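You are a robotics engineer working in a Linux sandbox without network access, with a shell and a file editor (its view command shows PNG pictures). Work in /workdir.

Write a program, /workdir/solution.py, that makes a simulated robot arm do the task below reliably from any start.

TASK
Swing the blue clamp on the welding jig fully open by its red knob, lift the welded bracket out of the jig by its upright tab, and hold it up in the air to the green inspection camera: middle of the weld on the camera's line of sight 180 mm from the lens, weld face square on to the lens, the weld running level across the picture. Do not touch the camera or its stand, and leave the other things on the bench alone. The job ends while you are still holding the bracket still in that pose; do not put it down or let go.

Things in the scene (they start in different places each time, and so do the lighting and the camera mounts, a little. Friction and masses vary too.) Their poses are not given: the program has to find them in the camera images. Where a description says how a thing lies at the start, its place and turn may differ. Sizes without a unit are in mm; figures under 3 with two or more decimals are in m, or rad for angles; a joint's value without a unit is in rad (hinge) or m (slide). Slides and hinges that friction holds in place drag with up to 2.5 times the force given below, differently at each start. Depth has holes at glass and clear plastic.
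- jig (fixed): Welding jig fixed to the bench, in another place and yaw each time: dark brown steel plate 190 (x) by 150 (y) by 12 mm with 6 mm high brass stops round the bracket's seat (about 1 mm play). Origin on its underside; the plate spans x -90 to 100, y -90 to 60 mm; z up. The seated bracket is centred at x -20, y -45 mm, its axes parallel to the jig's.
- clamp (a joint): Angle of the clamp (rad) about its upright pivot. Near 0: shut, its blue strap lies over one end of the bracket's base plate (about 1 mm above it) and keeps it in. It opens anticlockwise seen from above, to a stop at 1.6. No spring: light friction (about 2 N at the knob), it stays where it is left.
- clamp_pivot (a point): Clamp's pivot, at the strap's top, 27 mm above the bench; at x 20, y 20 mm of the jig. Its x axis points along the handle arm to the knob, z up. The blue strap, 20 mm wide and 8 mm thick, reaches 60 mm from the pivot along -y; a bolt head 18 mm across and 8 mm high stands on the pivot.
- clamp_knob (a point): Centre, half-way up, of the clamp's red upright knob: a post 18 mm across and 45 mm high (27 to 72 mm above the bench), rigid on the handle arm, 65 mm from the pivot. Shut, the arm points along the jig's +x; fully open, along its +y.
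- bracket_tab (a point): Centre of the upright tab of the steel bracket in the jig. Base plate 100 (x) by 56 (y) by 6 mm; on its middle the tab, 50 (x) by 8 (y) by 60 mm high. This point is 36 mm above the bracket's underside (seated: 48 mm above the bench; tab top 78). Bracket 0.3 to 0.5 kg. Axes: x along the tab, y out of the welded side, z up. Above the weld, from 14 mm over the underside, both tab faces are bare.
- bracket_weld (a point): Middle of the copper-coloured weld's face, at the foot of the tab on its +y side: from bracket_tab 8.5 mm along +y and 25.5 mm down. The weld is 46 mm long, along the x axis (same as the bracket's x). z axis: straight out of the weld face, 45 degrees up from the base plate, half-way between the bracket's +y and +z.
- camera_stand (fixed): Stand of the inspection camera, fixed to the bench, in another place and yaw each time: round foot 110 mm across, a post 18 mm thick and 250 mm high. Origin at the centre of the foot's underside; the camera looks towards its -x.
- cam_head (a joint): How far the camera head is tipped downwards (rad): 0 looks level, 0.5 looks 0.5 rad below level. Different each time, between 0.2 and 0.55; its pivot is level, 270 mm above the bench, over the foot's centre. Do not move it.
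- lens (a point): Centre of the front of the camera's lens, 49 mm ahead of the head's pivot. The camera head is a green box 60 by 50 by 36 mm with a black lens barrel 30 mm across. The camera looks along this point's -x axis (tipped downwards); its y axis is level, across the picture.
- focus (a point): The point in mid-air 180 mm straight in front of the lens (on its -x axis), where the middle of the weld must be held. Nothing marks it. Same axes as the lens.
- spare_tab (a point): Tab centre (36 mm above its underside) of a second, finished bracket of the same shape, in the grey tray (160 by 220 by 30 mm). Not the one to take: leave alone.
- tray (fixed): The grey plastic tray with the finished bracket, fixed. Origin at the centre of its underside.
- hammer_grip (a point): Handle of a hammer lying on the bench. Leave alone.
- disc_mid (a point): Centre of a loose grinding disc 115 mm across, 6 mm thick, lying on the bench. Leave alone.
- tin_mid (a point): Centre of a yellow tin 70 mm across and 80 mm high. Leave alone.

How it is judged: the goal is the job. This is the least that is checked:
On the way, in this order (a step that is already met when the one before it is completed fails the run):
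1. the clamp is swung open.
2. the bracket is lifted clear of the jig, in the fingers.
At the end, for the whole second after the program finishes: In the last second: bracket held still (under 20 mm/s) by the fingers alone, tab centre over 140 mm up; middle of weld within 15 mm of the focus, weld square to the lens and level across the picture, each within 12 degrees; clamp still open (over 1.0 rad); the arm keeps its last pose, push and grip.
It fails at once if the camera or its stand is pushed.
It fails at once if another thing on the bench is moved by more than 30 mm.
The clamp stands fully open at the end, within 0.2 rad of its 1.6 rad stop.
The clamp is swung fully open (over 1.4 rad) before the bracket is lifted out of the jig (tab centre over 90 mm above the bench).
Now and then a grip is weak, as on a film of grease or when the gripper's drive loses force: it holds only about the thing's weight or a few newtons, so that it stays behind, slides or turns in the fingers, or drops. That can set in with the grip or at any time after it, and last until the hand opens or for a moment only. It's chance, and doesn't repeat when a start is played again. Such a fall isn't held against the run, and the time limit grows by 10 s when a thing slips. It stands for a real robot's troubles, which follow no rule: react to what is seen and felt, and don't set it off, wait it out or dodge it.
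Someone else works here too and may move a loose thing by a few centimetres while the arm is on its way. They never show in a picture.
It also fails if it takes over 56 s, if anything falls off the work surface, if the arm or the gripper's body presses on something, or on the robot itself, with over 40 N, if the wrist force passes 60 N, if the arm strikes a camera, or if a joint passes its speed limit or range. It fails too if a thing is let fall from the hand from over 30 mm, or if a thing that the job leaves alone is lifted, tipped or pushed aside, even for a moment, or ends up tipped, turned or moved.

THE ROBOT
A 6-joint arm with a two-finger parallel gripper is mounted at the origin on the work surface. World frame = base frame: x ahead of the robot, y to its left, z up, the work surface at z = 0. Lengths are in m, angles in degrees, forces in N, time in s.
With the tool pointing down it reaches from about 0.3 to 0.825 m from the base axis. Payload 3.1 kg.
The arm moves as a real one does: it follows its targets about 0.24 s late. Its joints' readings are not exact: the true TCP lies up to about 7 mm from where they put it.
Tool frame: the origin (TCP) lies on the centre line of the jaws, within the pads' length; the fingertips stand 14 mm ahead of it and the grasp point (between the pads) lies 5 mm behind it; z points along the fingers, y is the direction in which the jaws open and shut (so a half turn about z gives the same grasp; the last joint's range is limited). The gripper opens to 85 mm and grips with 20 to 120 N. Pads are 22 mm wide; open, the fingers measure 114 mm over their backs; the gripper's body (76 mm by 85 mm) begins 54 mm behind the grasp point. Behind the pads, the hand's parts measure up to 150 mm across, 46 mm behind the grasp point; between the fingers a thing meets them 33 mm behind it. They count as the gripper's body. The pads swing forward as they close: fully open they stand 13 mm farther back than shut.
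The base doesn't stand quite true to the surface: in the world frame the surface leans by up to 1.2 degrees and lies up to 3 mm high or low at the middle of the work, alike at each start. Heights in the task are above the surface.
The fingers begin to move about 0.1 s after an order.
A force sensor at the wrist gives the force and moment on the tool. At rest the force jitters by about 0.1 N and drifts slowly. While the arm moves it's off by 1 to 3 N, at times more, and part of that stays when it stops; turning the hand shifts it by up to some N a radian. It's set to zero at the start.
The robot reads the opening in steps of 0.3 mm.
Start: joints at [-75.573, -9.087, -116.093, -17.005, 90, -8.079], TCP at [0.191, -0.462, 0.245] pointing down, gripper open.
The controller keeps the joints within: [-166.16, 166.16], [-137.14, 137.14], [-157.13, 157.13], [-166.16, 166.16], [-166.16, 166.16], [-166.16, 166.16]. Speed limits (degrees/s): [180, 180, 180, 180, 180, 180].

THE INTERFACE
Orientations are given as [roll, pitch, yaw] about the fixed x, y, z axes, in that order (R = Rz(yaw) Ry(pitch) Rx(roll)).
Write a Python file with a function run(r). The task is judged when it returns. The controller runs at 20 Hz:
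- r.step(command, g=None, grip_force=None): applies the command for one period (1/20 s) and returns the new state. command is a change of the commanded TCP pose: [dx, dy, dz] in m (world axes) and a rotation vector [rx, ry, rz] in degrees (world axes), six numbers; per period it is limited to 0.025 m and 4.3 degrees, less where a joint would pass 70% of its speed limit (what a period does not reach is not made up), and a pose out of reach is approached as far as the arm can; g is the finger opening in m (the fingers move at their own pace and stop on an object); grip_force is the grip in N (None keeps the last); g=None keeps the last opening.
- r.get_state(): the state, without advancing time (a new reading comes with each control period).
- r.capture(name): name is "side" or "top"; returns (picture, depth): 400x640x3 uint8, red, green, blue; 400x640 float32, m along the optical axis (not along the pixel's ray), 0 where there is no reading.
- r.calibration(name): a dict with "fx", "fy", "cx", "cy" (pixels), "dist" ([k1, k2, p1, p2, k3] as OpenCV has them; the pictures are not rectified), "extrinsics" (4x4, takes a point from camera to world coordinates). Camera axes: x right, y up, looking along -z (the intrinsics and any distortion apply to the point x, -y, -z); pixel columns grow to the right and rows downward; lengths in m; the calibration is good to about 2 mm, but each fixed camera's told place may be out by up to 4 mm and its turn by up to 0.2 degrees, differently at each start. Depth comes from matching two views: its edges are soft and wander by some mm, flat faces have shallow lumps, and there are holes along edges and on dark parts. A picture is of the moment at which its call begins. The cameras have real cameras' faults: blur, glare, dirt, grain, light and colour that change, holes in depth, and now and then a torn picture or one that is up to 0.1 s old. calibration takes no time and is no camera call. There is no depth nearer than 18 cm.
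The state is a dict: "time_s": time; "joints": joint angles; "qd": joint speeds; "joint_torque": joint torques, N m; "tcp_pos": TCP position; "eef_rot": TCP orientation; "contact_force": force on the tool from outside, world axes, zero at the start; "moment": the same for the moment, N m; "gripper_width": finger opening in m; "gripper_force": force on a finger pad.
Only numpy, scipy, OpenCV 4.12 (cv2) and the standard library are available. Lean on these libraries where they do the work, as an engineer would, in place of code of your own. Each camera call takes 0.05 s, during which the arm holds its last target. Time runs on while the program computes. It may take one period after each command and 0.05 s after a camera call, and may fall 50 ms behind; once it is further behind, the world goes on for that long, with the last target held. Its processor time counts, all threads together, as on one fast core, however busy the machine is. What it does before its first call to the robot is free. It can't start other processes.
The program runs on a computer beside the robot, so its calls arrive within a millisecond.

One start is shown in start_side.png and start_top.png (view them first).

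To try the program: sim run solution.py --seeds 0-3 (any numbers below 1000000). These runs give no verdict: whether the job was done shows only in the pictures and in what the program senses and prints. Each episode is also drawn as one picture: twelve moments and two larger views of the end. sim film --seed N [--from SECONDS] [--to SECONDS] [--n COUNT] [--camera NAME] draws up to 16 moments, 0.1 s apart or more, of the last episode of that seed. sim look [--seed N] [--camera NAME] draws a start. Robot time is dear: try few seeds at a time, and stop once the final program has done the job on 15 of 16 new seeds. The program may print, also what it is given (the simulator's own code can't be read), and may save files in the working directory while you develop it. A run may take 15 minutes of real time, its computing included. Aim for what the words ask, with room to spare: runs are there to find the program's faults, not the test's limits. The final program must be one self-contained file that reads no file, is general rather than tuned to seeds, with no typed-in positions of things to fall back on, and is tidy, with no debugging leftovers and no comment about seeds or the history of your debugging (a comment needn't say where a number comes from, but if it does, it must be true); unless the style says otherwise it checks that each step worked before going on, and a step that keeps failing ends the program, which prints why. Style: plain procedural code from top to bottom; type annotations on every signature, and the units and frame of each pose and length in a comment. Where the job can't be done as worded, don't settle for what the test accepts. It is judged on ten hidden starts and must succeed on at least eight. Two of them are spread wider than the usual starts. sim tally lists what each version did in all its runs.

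View /workdir/start_side.png

View /workdir/start_top.png

```bash
cd /workdir; ls -la; sim --help; sim run --help; sim look --help; sim film --help; nproc; python3 -c "import matplotlib; print(1)"
```

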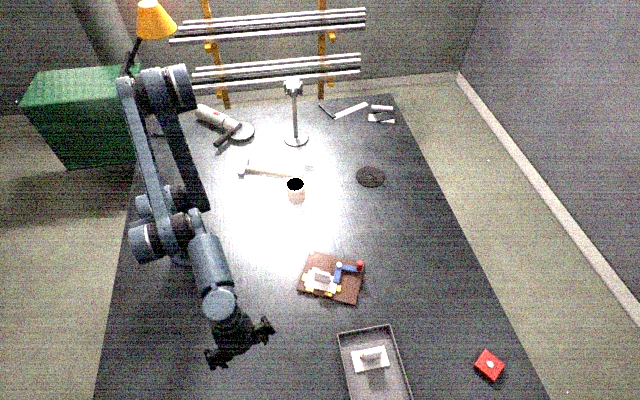

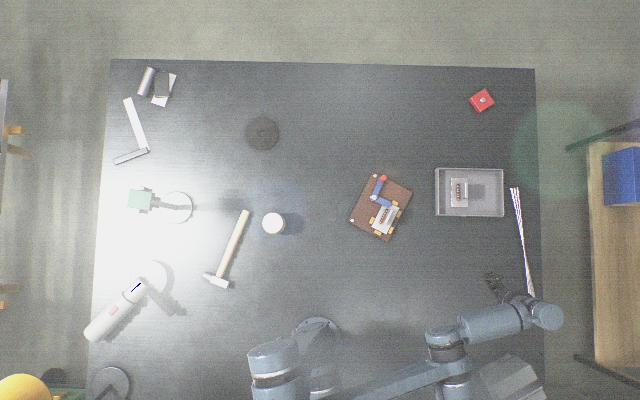

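```text
total 1048
drwxr-xr-x  3 agent agent   4096 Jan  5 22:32 .
drwxr-xr-x 23 root  root    4096 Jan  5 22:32 ..
drwxr-xr-x  2 agent agent   4096 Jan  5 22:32 pics
-rw-r--r--  1 agent agent 578160 Jan  1  1970 start_side.png
-rw-r--r--  1 agent agent 478014 Jan  1  1970 start_top.png
usage: sim [-h] {run,look,film,tally} ...

positional arguments:
  {run,look,film,tally}

options:
  -h, --help            show this help message and exit
usage: sim run [-h] [--seeds SEEDS] [--film] program

positional arguments:
  program

options:
  -h, --help     show this help message and exit
  --seeds SEEDS
  --film
usage: sim look [-h] [--seed SEED] [--camera CAMERA]

options:
  -h, --help       show this help message and exit
  --seed SEED
  --camera CAMERA
usage: sim film [-h] [--seed SEED] [--from START] [--to STOP] [--n N]
                [--camera CAMERA]

options:
  -h, --help       show this help message and exit
  --seed SEED
  --from START
  --to STOP
  --n N
  --camera CAMERA
4
Traceback (most recent call last):
  File "<string>", line 1, in <module>
    import matplotlib; print(1)
    ^^^^^^^^^^^^^^^^^
ModuleNotFoundError: No module named 'matplotlib'
```

```bash
cd /workdir; mkdir -p data; cat > grab.py <<'E'
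import numpy as np, pickle, time, os
def run(r):
    d={'cal':{n:r.calibration(n) for n in('top','side')},'state':r.get_state(),'top':[],'side':[]}
    for i in range(10):
        for n in('top','side'): d[n].append(r.capture(n))
    k=int(abs(d['cal']['top']['extrinsics'][0][3])*1e9)%1000000
    pickle.dump(d,open('data/g_%d.pkl'%k,'wb'))
    print('KEY',k)
    print(d['cal'],r.get_state())
E
time sim run grab.py --seeds 0-1; ls data pics; python3 -c "import cv2,scipy;print(cv2.__version__,scipy.__version__)"
```

```text
seed 0: ran (2.3 s)
  peaks (forces smoothed over 0.04 s; joint_speed as a share of its limit): {'wrist_N': 0.06, 'joint_speed': 0.0}
  printed:
    KEY 294214
    {'top': {'fx': 386.4222222222222, 'fy': 386.5611111111111, 'cx': 321.1, 'cy': 199.57777777777778, 'dist': array([ 8.700e-03, -5.664e-02, -3.500e-04,  8.000e-05,  3.764e-02]), 'extrinsics': array([[-0.00592702,  0.99386214, -0.1104668 ,  0.32529421],
           [-0.99992492, -0.00470565,  0.01131385, -0.01011498],
           [ 0.01072459,  0.11052557,  0.99381542,  1.3050728 ],
           [ 0.        ,  0.        ,  0.        ,  1.        ]])}, 'side': {'fx': 361.6333333333333, 'fy': 361.21666666666664, 'cx': 319.85, 'cy': 198.54166666666666, 'dist': array([-0.05389,  0.05909, -0.00084,  0.00067, -0.01916]), 'extrinsics': array([[ 0.98343966,  0.13472895, -0.12122107,  0.31607172],
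           [-0.18101758,  0.76301619, -0.62051506, -0.72723632],
           [ 0.0088923 ,  0.63218226,  0.77476869,  1.05215719],
           [ 0.        ,  0.        ,  0.        ,  1.        ]])}} {'time_s': 1.0, 'joints': array([ -75.63965008,   -9.0868992 , -116.47740718,  -16.57428057,
             90.11131183,   -8.07871033]), 'qd': array([-0.11729439,  0.18204103,  0.07411005, -0.02195061, -0.11562921,
            0.05656669]), 'joint_torque': array([  0.02731576, -23.76235775,  18.16647252,  -4.34597903,
            -0.02856472,  -0.02939383]), 'tcp_pos': array([ 0.19032935, -0.45830261,  0.24008514]), 'eef_rot': array([-179.7750787 ,    0.79248364,  -67.56017711]), 'contact_force': array([-0.0194173 , -0.06427345, -0.06625876]), 'moment': array([-0.00035014,  0.008722  ,  0.00763205]), 'gripper_force': 0.0, 'gripper_width': 0.08544900000000001}
seed 1: ran (2.3 s)
  peaks (forces smoothed over 0.04 s; joint_speed as a share of its limit): {'wrist_N': 0.06, 'joint_speed': 0.0}
  printed:
    KEY 232162
    {'top': {'fx': 386.4222222222222, 'fy': 386.5611111111111, 'cx': 321.1, 'cy': 199.57777777777778, 'dist': array([ 8.700e-03, -5.664e-02, -3.500e-04,  8.000e-05,  3.764e-02]), 'extrinsics': array([[-2.01346391e-02,  9.92616827e-01, -1.19609493e-01,
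             3.10232163e-01],
           [-9.99774497e-01, -1.91819911e-02,  9.11074492e-03,
            -1.03280503e-04],
           [ 6.74913050e-03,  1.19765962e-01,  9.92779212e-01,
             1.32761530e+00],
           [ 0.00000000e+00,  0.00000000e+00,  0.00000000e+00,
             1.00000000e+00]])}, 'side': {'fx': 361.6333333333333, 'fy': 361.21666666666664, 'cx': 319.85, 'cy': 198.54166666666666, 'dist': array([-0.05389,  0.05909, -0.00084,  0.00067, -0.01916]), 'extrinsics': array([[ 0.97828814,  0.1703469 , -0.11804346,  0.31556414],
           [-0.20674298,  0.76233677, -0.61326991, -0.71257825],
           [-0.01447976,  0.62435933,  0.78100305,  1.06620913],
           [ 0.        ,  0.        ,  0.        ,  1.        ]])}} {'time_s': 1.0, 'joints': array([ -75.64041312,   -9.08737444, -116.4773087 ,  -16.57389335,
             90.11194409,   -8.07853878]), 'qd': array([-0.00458176,  0.01844054, -0.01089336,  0.03742355, -0.07760307,
           -0.17682584]), 'joint_torque': array([ 6.59347080e-02, -2.38135441e+01,  1.81903264e+01, -4.45927602e+00,
           -8.68396163e-03,  4.01145563e-02]), 'tcp_pos': array([ 0.19032534, -0.4583036 ,  0.24008877]), 'eef_rot': array([-179.77448131,    0.79221079,  -67.56111242]), 'contact_force': array([-0.06180556,  0.01258143,  0.08289727]), 'moment': array([ 0.00337235, -0.00416863, -0.00713743]), 'gripper_force': 0.0, 'gripper_width': 0.08544900000000001}
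2 run
data:
g_232162.pkl
g_294214.pkl

pics:
4.12.0 1.16.1

real	0m10.121s
user	0m0.023s
sys	0m0.007s
```

```bash
cd /workdir; mv data/g_294214.pkl data/s0.pkl; mv data/g_232162.pkl data/s1.pkl; sed -i '/print(d\[/d' grab.py; sed -i 's/range(10)/range(8)/' grab.py; sim run grab.py --seeds 2-13 > out.txt; python3 - <<'E'
import re,os
t=open('out.txt').read()
for s,k in re.findall(r'seed (\d+):.*?KEY (\d+)',t,re.S): os.rename(f'data/g_{k}.pkl',f'data/s{s}.pkl')
import pickle,numpy as np,cv2
for n in('top','side'):
    ims=[]
    for s in range(12):
        d=pickle.load(open(f'data/s{s}.pkl','rb'))
        ims.append(np.mean([f[0] for f in d[n]],0).astype(np.uint8)[...,::-1])
    cv2.imwrite(f'pics/all_{n}.png',np.vstack([np.hstack(ims[i:i+3]) for i in range(0,12,3)]))
E
ls data pics
```

View /workdir/pics/all_top.png

View /workdir/pics/all_side.png

```text
data:
s0.pkl
s1.pkl
s10.pkl
s11.pkl
s12.pkl
s13.pkl
s2.pkl
s3.pkl
s4.pkl
s5.pkl
s6.pkl
s7.pkl
s8.pkl
s9.pkl

pics:
all_side.png
all_top.png
```

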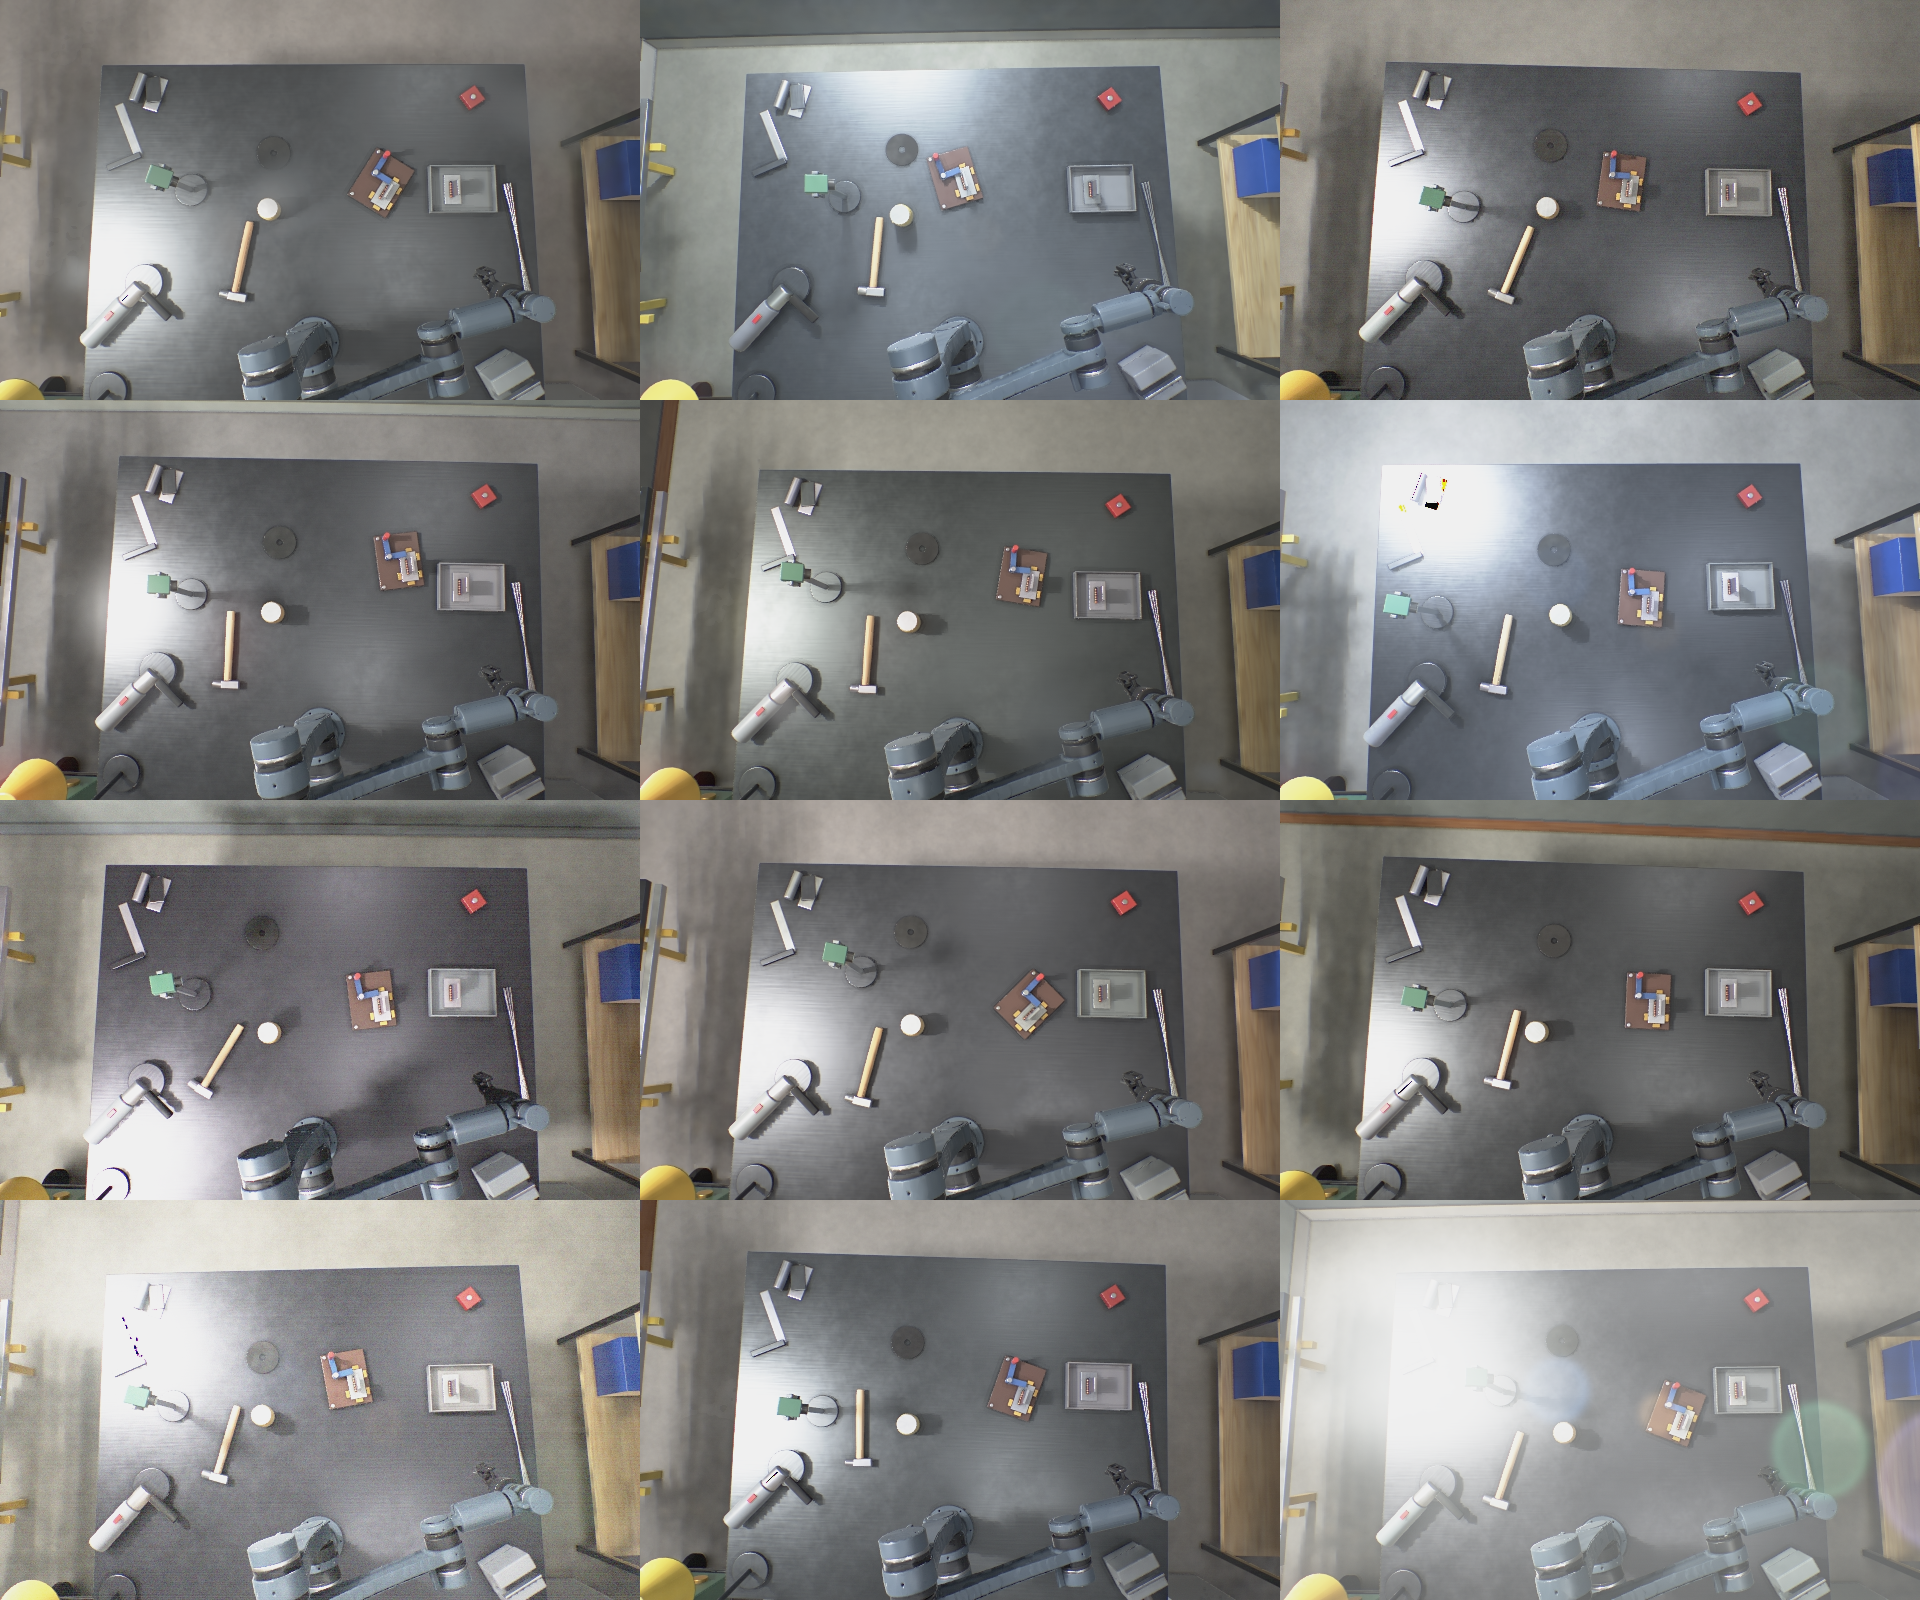

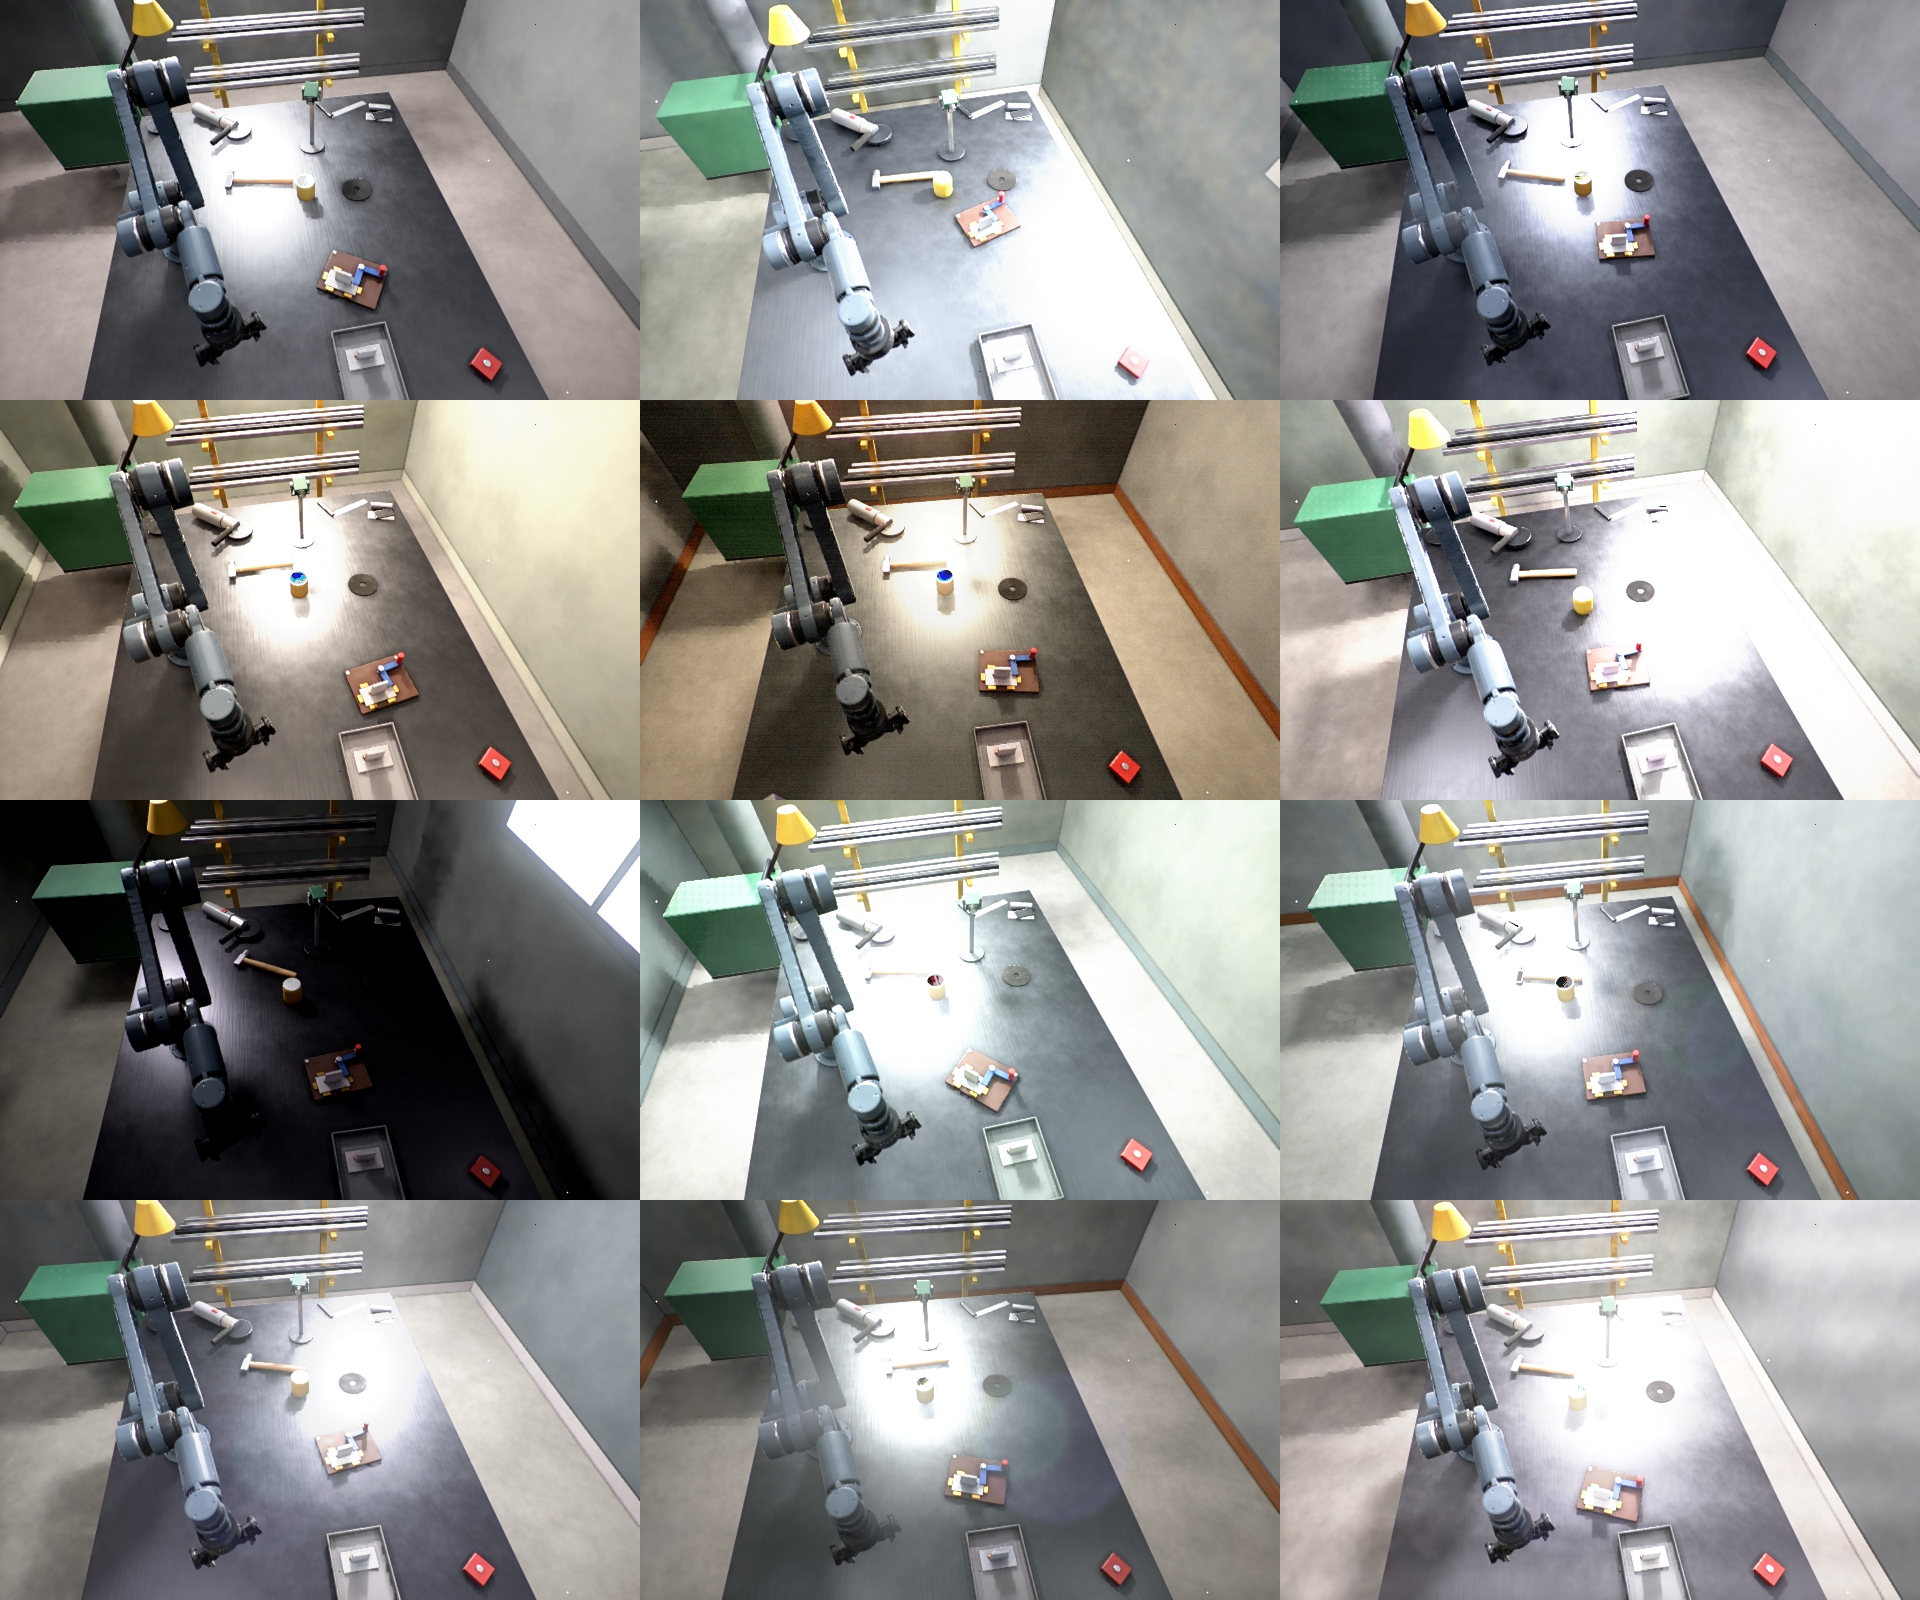

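```bash
cd /workdir; cat > lib.py <<'E'
import pickle,numpy as np,cv2,warnings
warnings.simplefilter('ignore')
np.set_printoptions(precision=4,suppress=True,linewidth=200)
def load(s): return pickle.load(open(f'data/s{s}.pkl','rb'))
def K(c): return np.array([[c['fx'],0,c['cx']],[0,c['fy'],c['cy']],[0,0,1]])
def cloud(c,D):
    v,u=np.mgrid[:400,:640]
    n=cv2.undistortPoints(np.stack([u,v],-1).reshape(-1,1,2).astype(float),K(c),c['dist']).reshape(400,640,2)
    P=np.stack([n[...,0]*D,-n[...,1]*D,-D],-1)
    return P@c['extrinsics'][:3,:3].T+c['extrinsics'][:3,3]
def proj(c,P):
    Q=(np.atleast_2d(P)-c['extrinsics'][:3,3])@c['extrinsics'][:3,:3]*[1,-1,-1]
    return cv2.projectPoints(Q,np.zeros(3),np.zeros(3),K(c),c['dist'])[0].reshape(-1,2)
def avg(d,n):
    I=np.mean([f[0] for f in d[n]],0); D=np.array([f[1] for f in d[n]]); D[D==0]=np.nan
    return I,np.nanmean(D,0),D
def cm(z,a,b):
    o=cv2.applyColorMap(np.clip(np.nan_to_num((z-a)/(b-a))*255,0,255).astype(np.uint8),cv2.COLORMAP_TURBO); o[np.isnan(z)]=0; return o
E
cat > v1.py <<'E'
from lib import *
rows=[]
for s in range(14):
    d=load(s); I,D,Ds=avg(d,'top'); P=cloud(d['cal']['top'],D)
    m=(P[...,2]>.25)&(P[...,2]<.32)&(P[...,0]>.3)&(P[...,1]>.2)&(P[...,1]<.7)
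    h=np.median(P[m],0); print(s,h,m.sum(),np.nanmedian(np.nanstd(Ds,0)[m]))
    row=[]
    for n in('top','side'):
        I,D,Ds=avg(d,n); c=d['cal'][n]; P=cloud(c,D); P1=cloud(c,Ds[0])
        u,v=proj(c,h-[0,0,.015])[0].astype(int); sl=np.s_[v-25:v+25,u-25:u+25]
        for im in (I[sl][...,::-1].astype(np.uint8),cm(P[sl][...,2],.24,.31),cm(P1[sl][...,2],.24,.31)):
            row.append(cv2.resize(im,None,fx=6,fy=6,interpolation=cv2.INTER_NEAREST))
    rows.append(np.hstack(row))
cv2.imwrite('pics/a.png',np.vstack(rows[:6]));cv2.imwrite('pics/b.png',np.vstack(rows[6:12]))
E
python3 v1.py; sim look --seed 0; sim look --seed 0 --camera foo
```

View /workdir/pics/a.png

View /workdir/pics/b.png

```text
0 [0.5014 0.4085 0.2833] 577 0.0023801182
1 [0.4862 0.3842 0.2808] 525 0.0023544983
2 [0.4363 0.4366 0.2827] 559 0.0023445406
3 [0.4538 0.4501 0.2811] 543 0.0024504908
4 [0.5101 0.4645 0.2794] 519 0.002434918
5 [0.4214 0.5289 0.276 ] 569 0.0022637835
6 [0.483 0.404 0.279] 554 0.0022441496
7 [0.5488 0.3465 0.2815] 549 0.0023758234
8 [0.4305 0.471  0.2801] 580 0.002374074
9 [0.4641 0.4833 0.2863] 570 0.0023532838
10 [0.3882 0.4442 0.275 ] 495 0.0023043165
11 [0.4981 0.3441 0.2839] 504 0.0026519904
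12 [0.4309 0.5106 0.2795] 618 0.0023001367
13 [0.5325 0.3462 0.2883] 558 0.002425759
picture: /workdir/pics/look_1.png
refused: cameras: side, top
```

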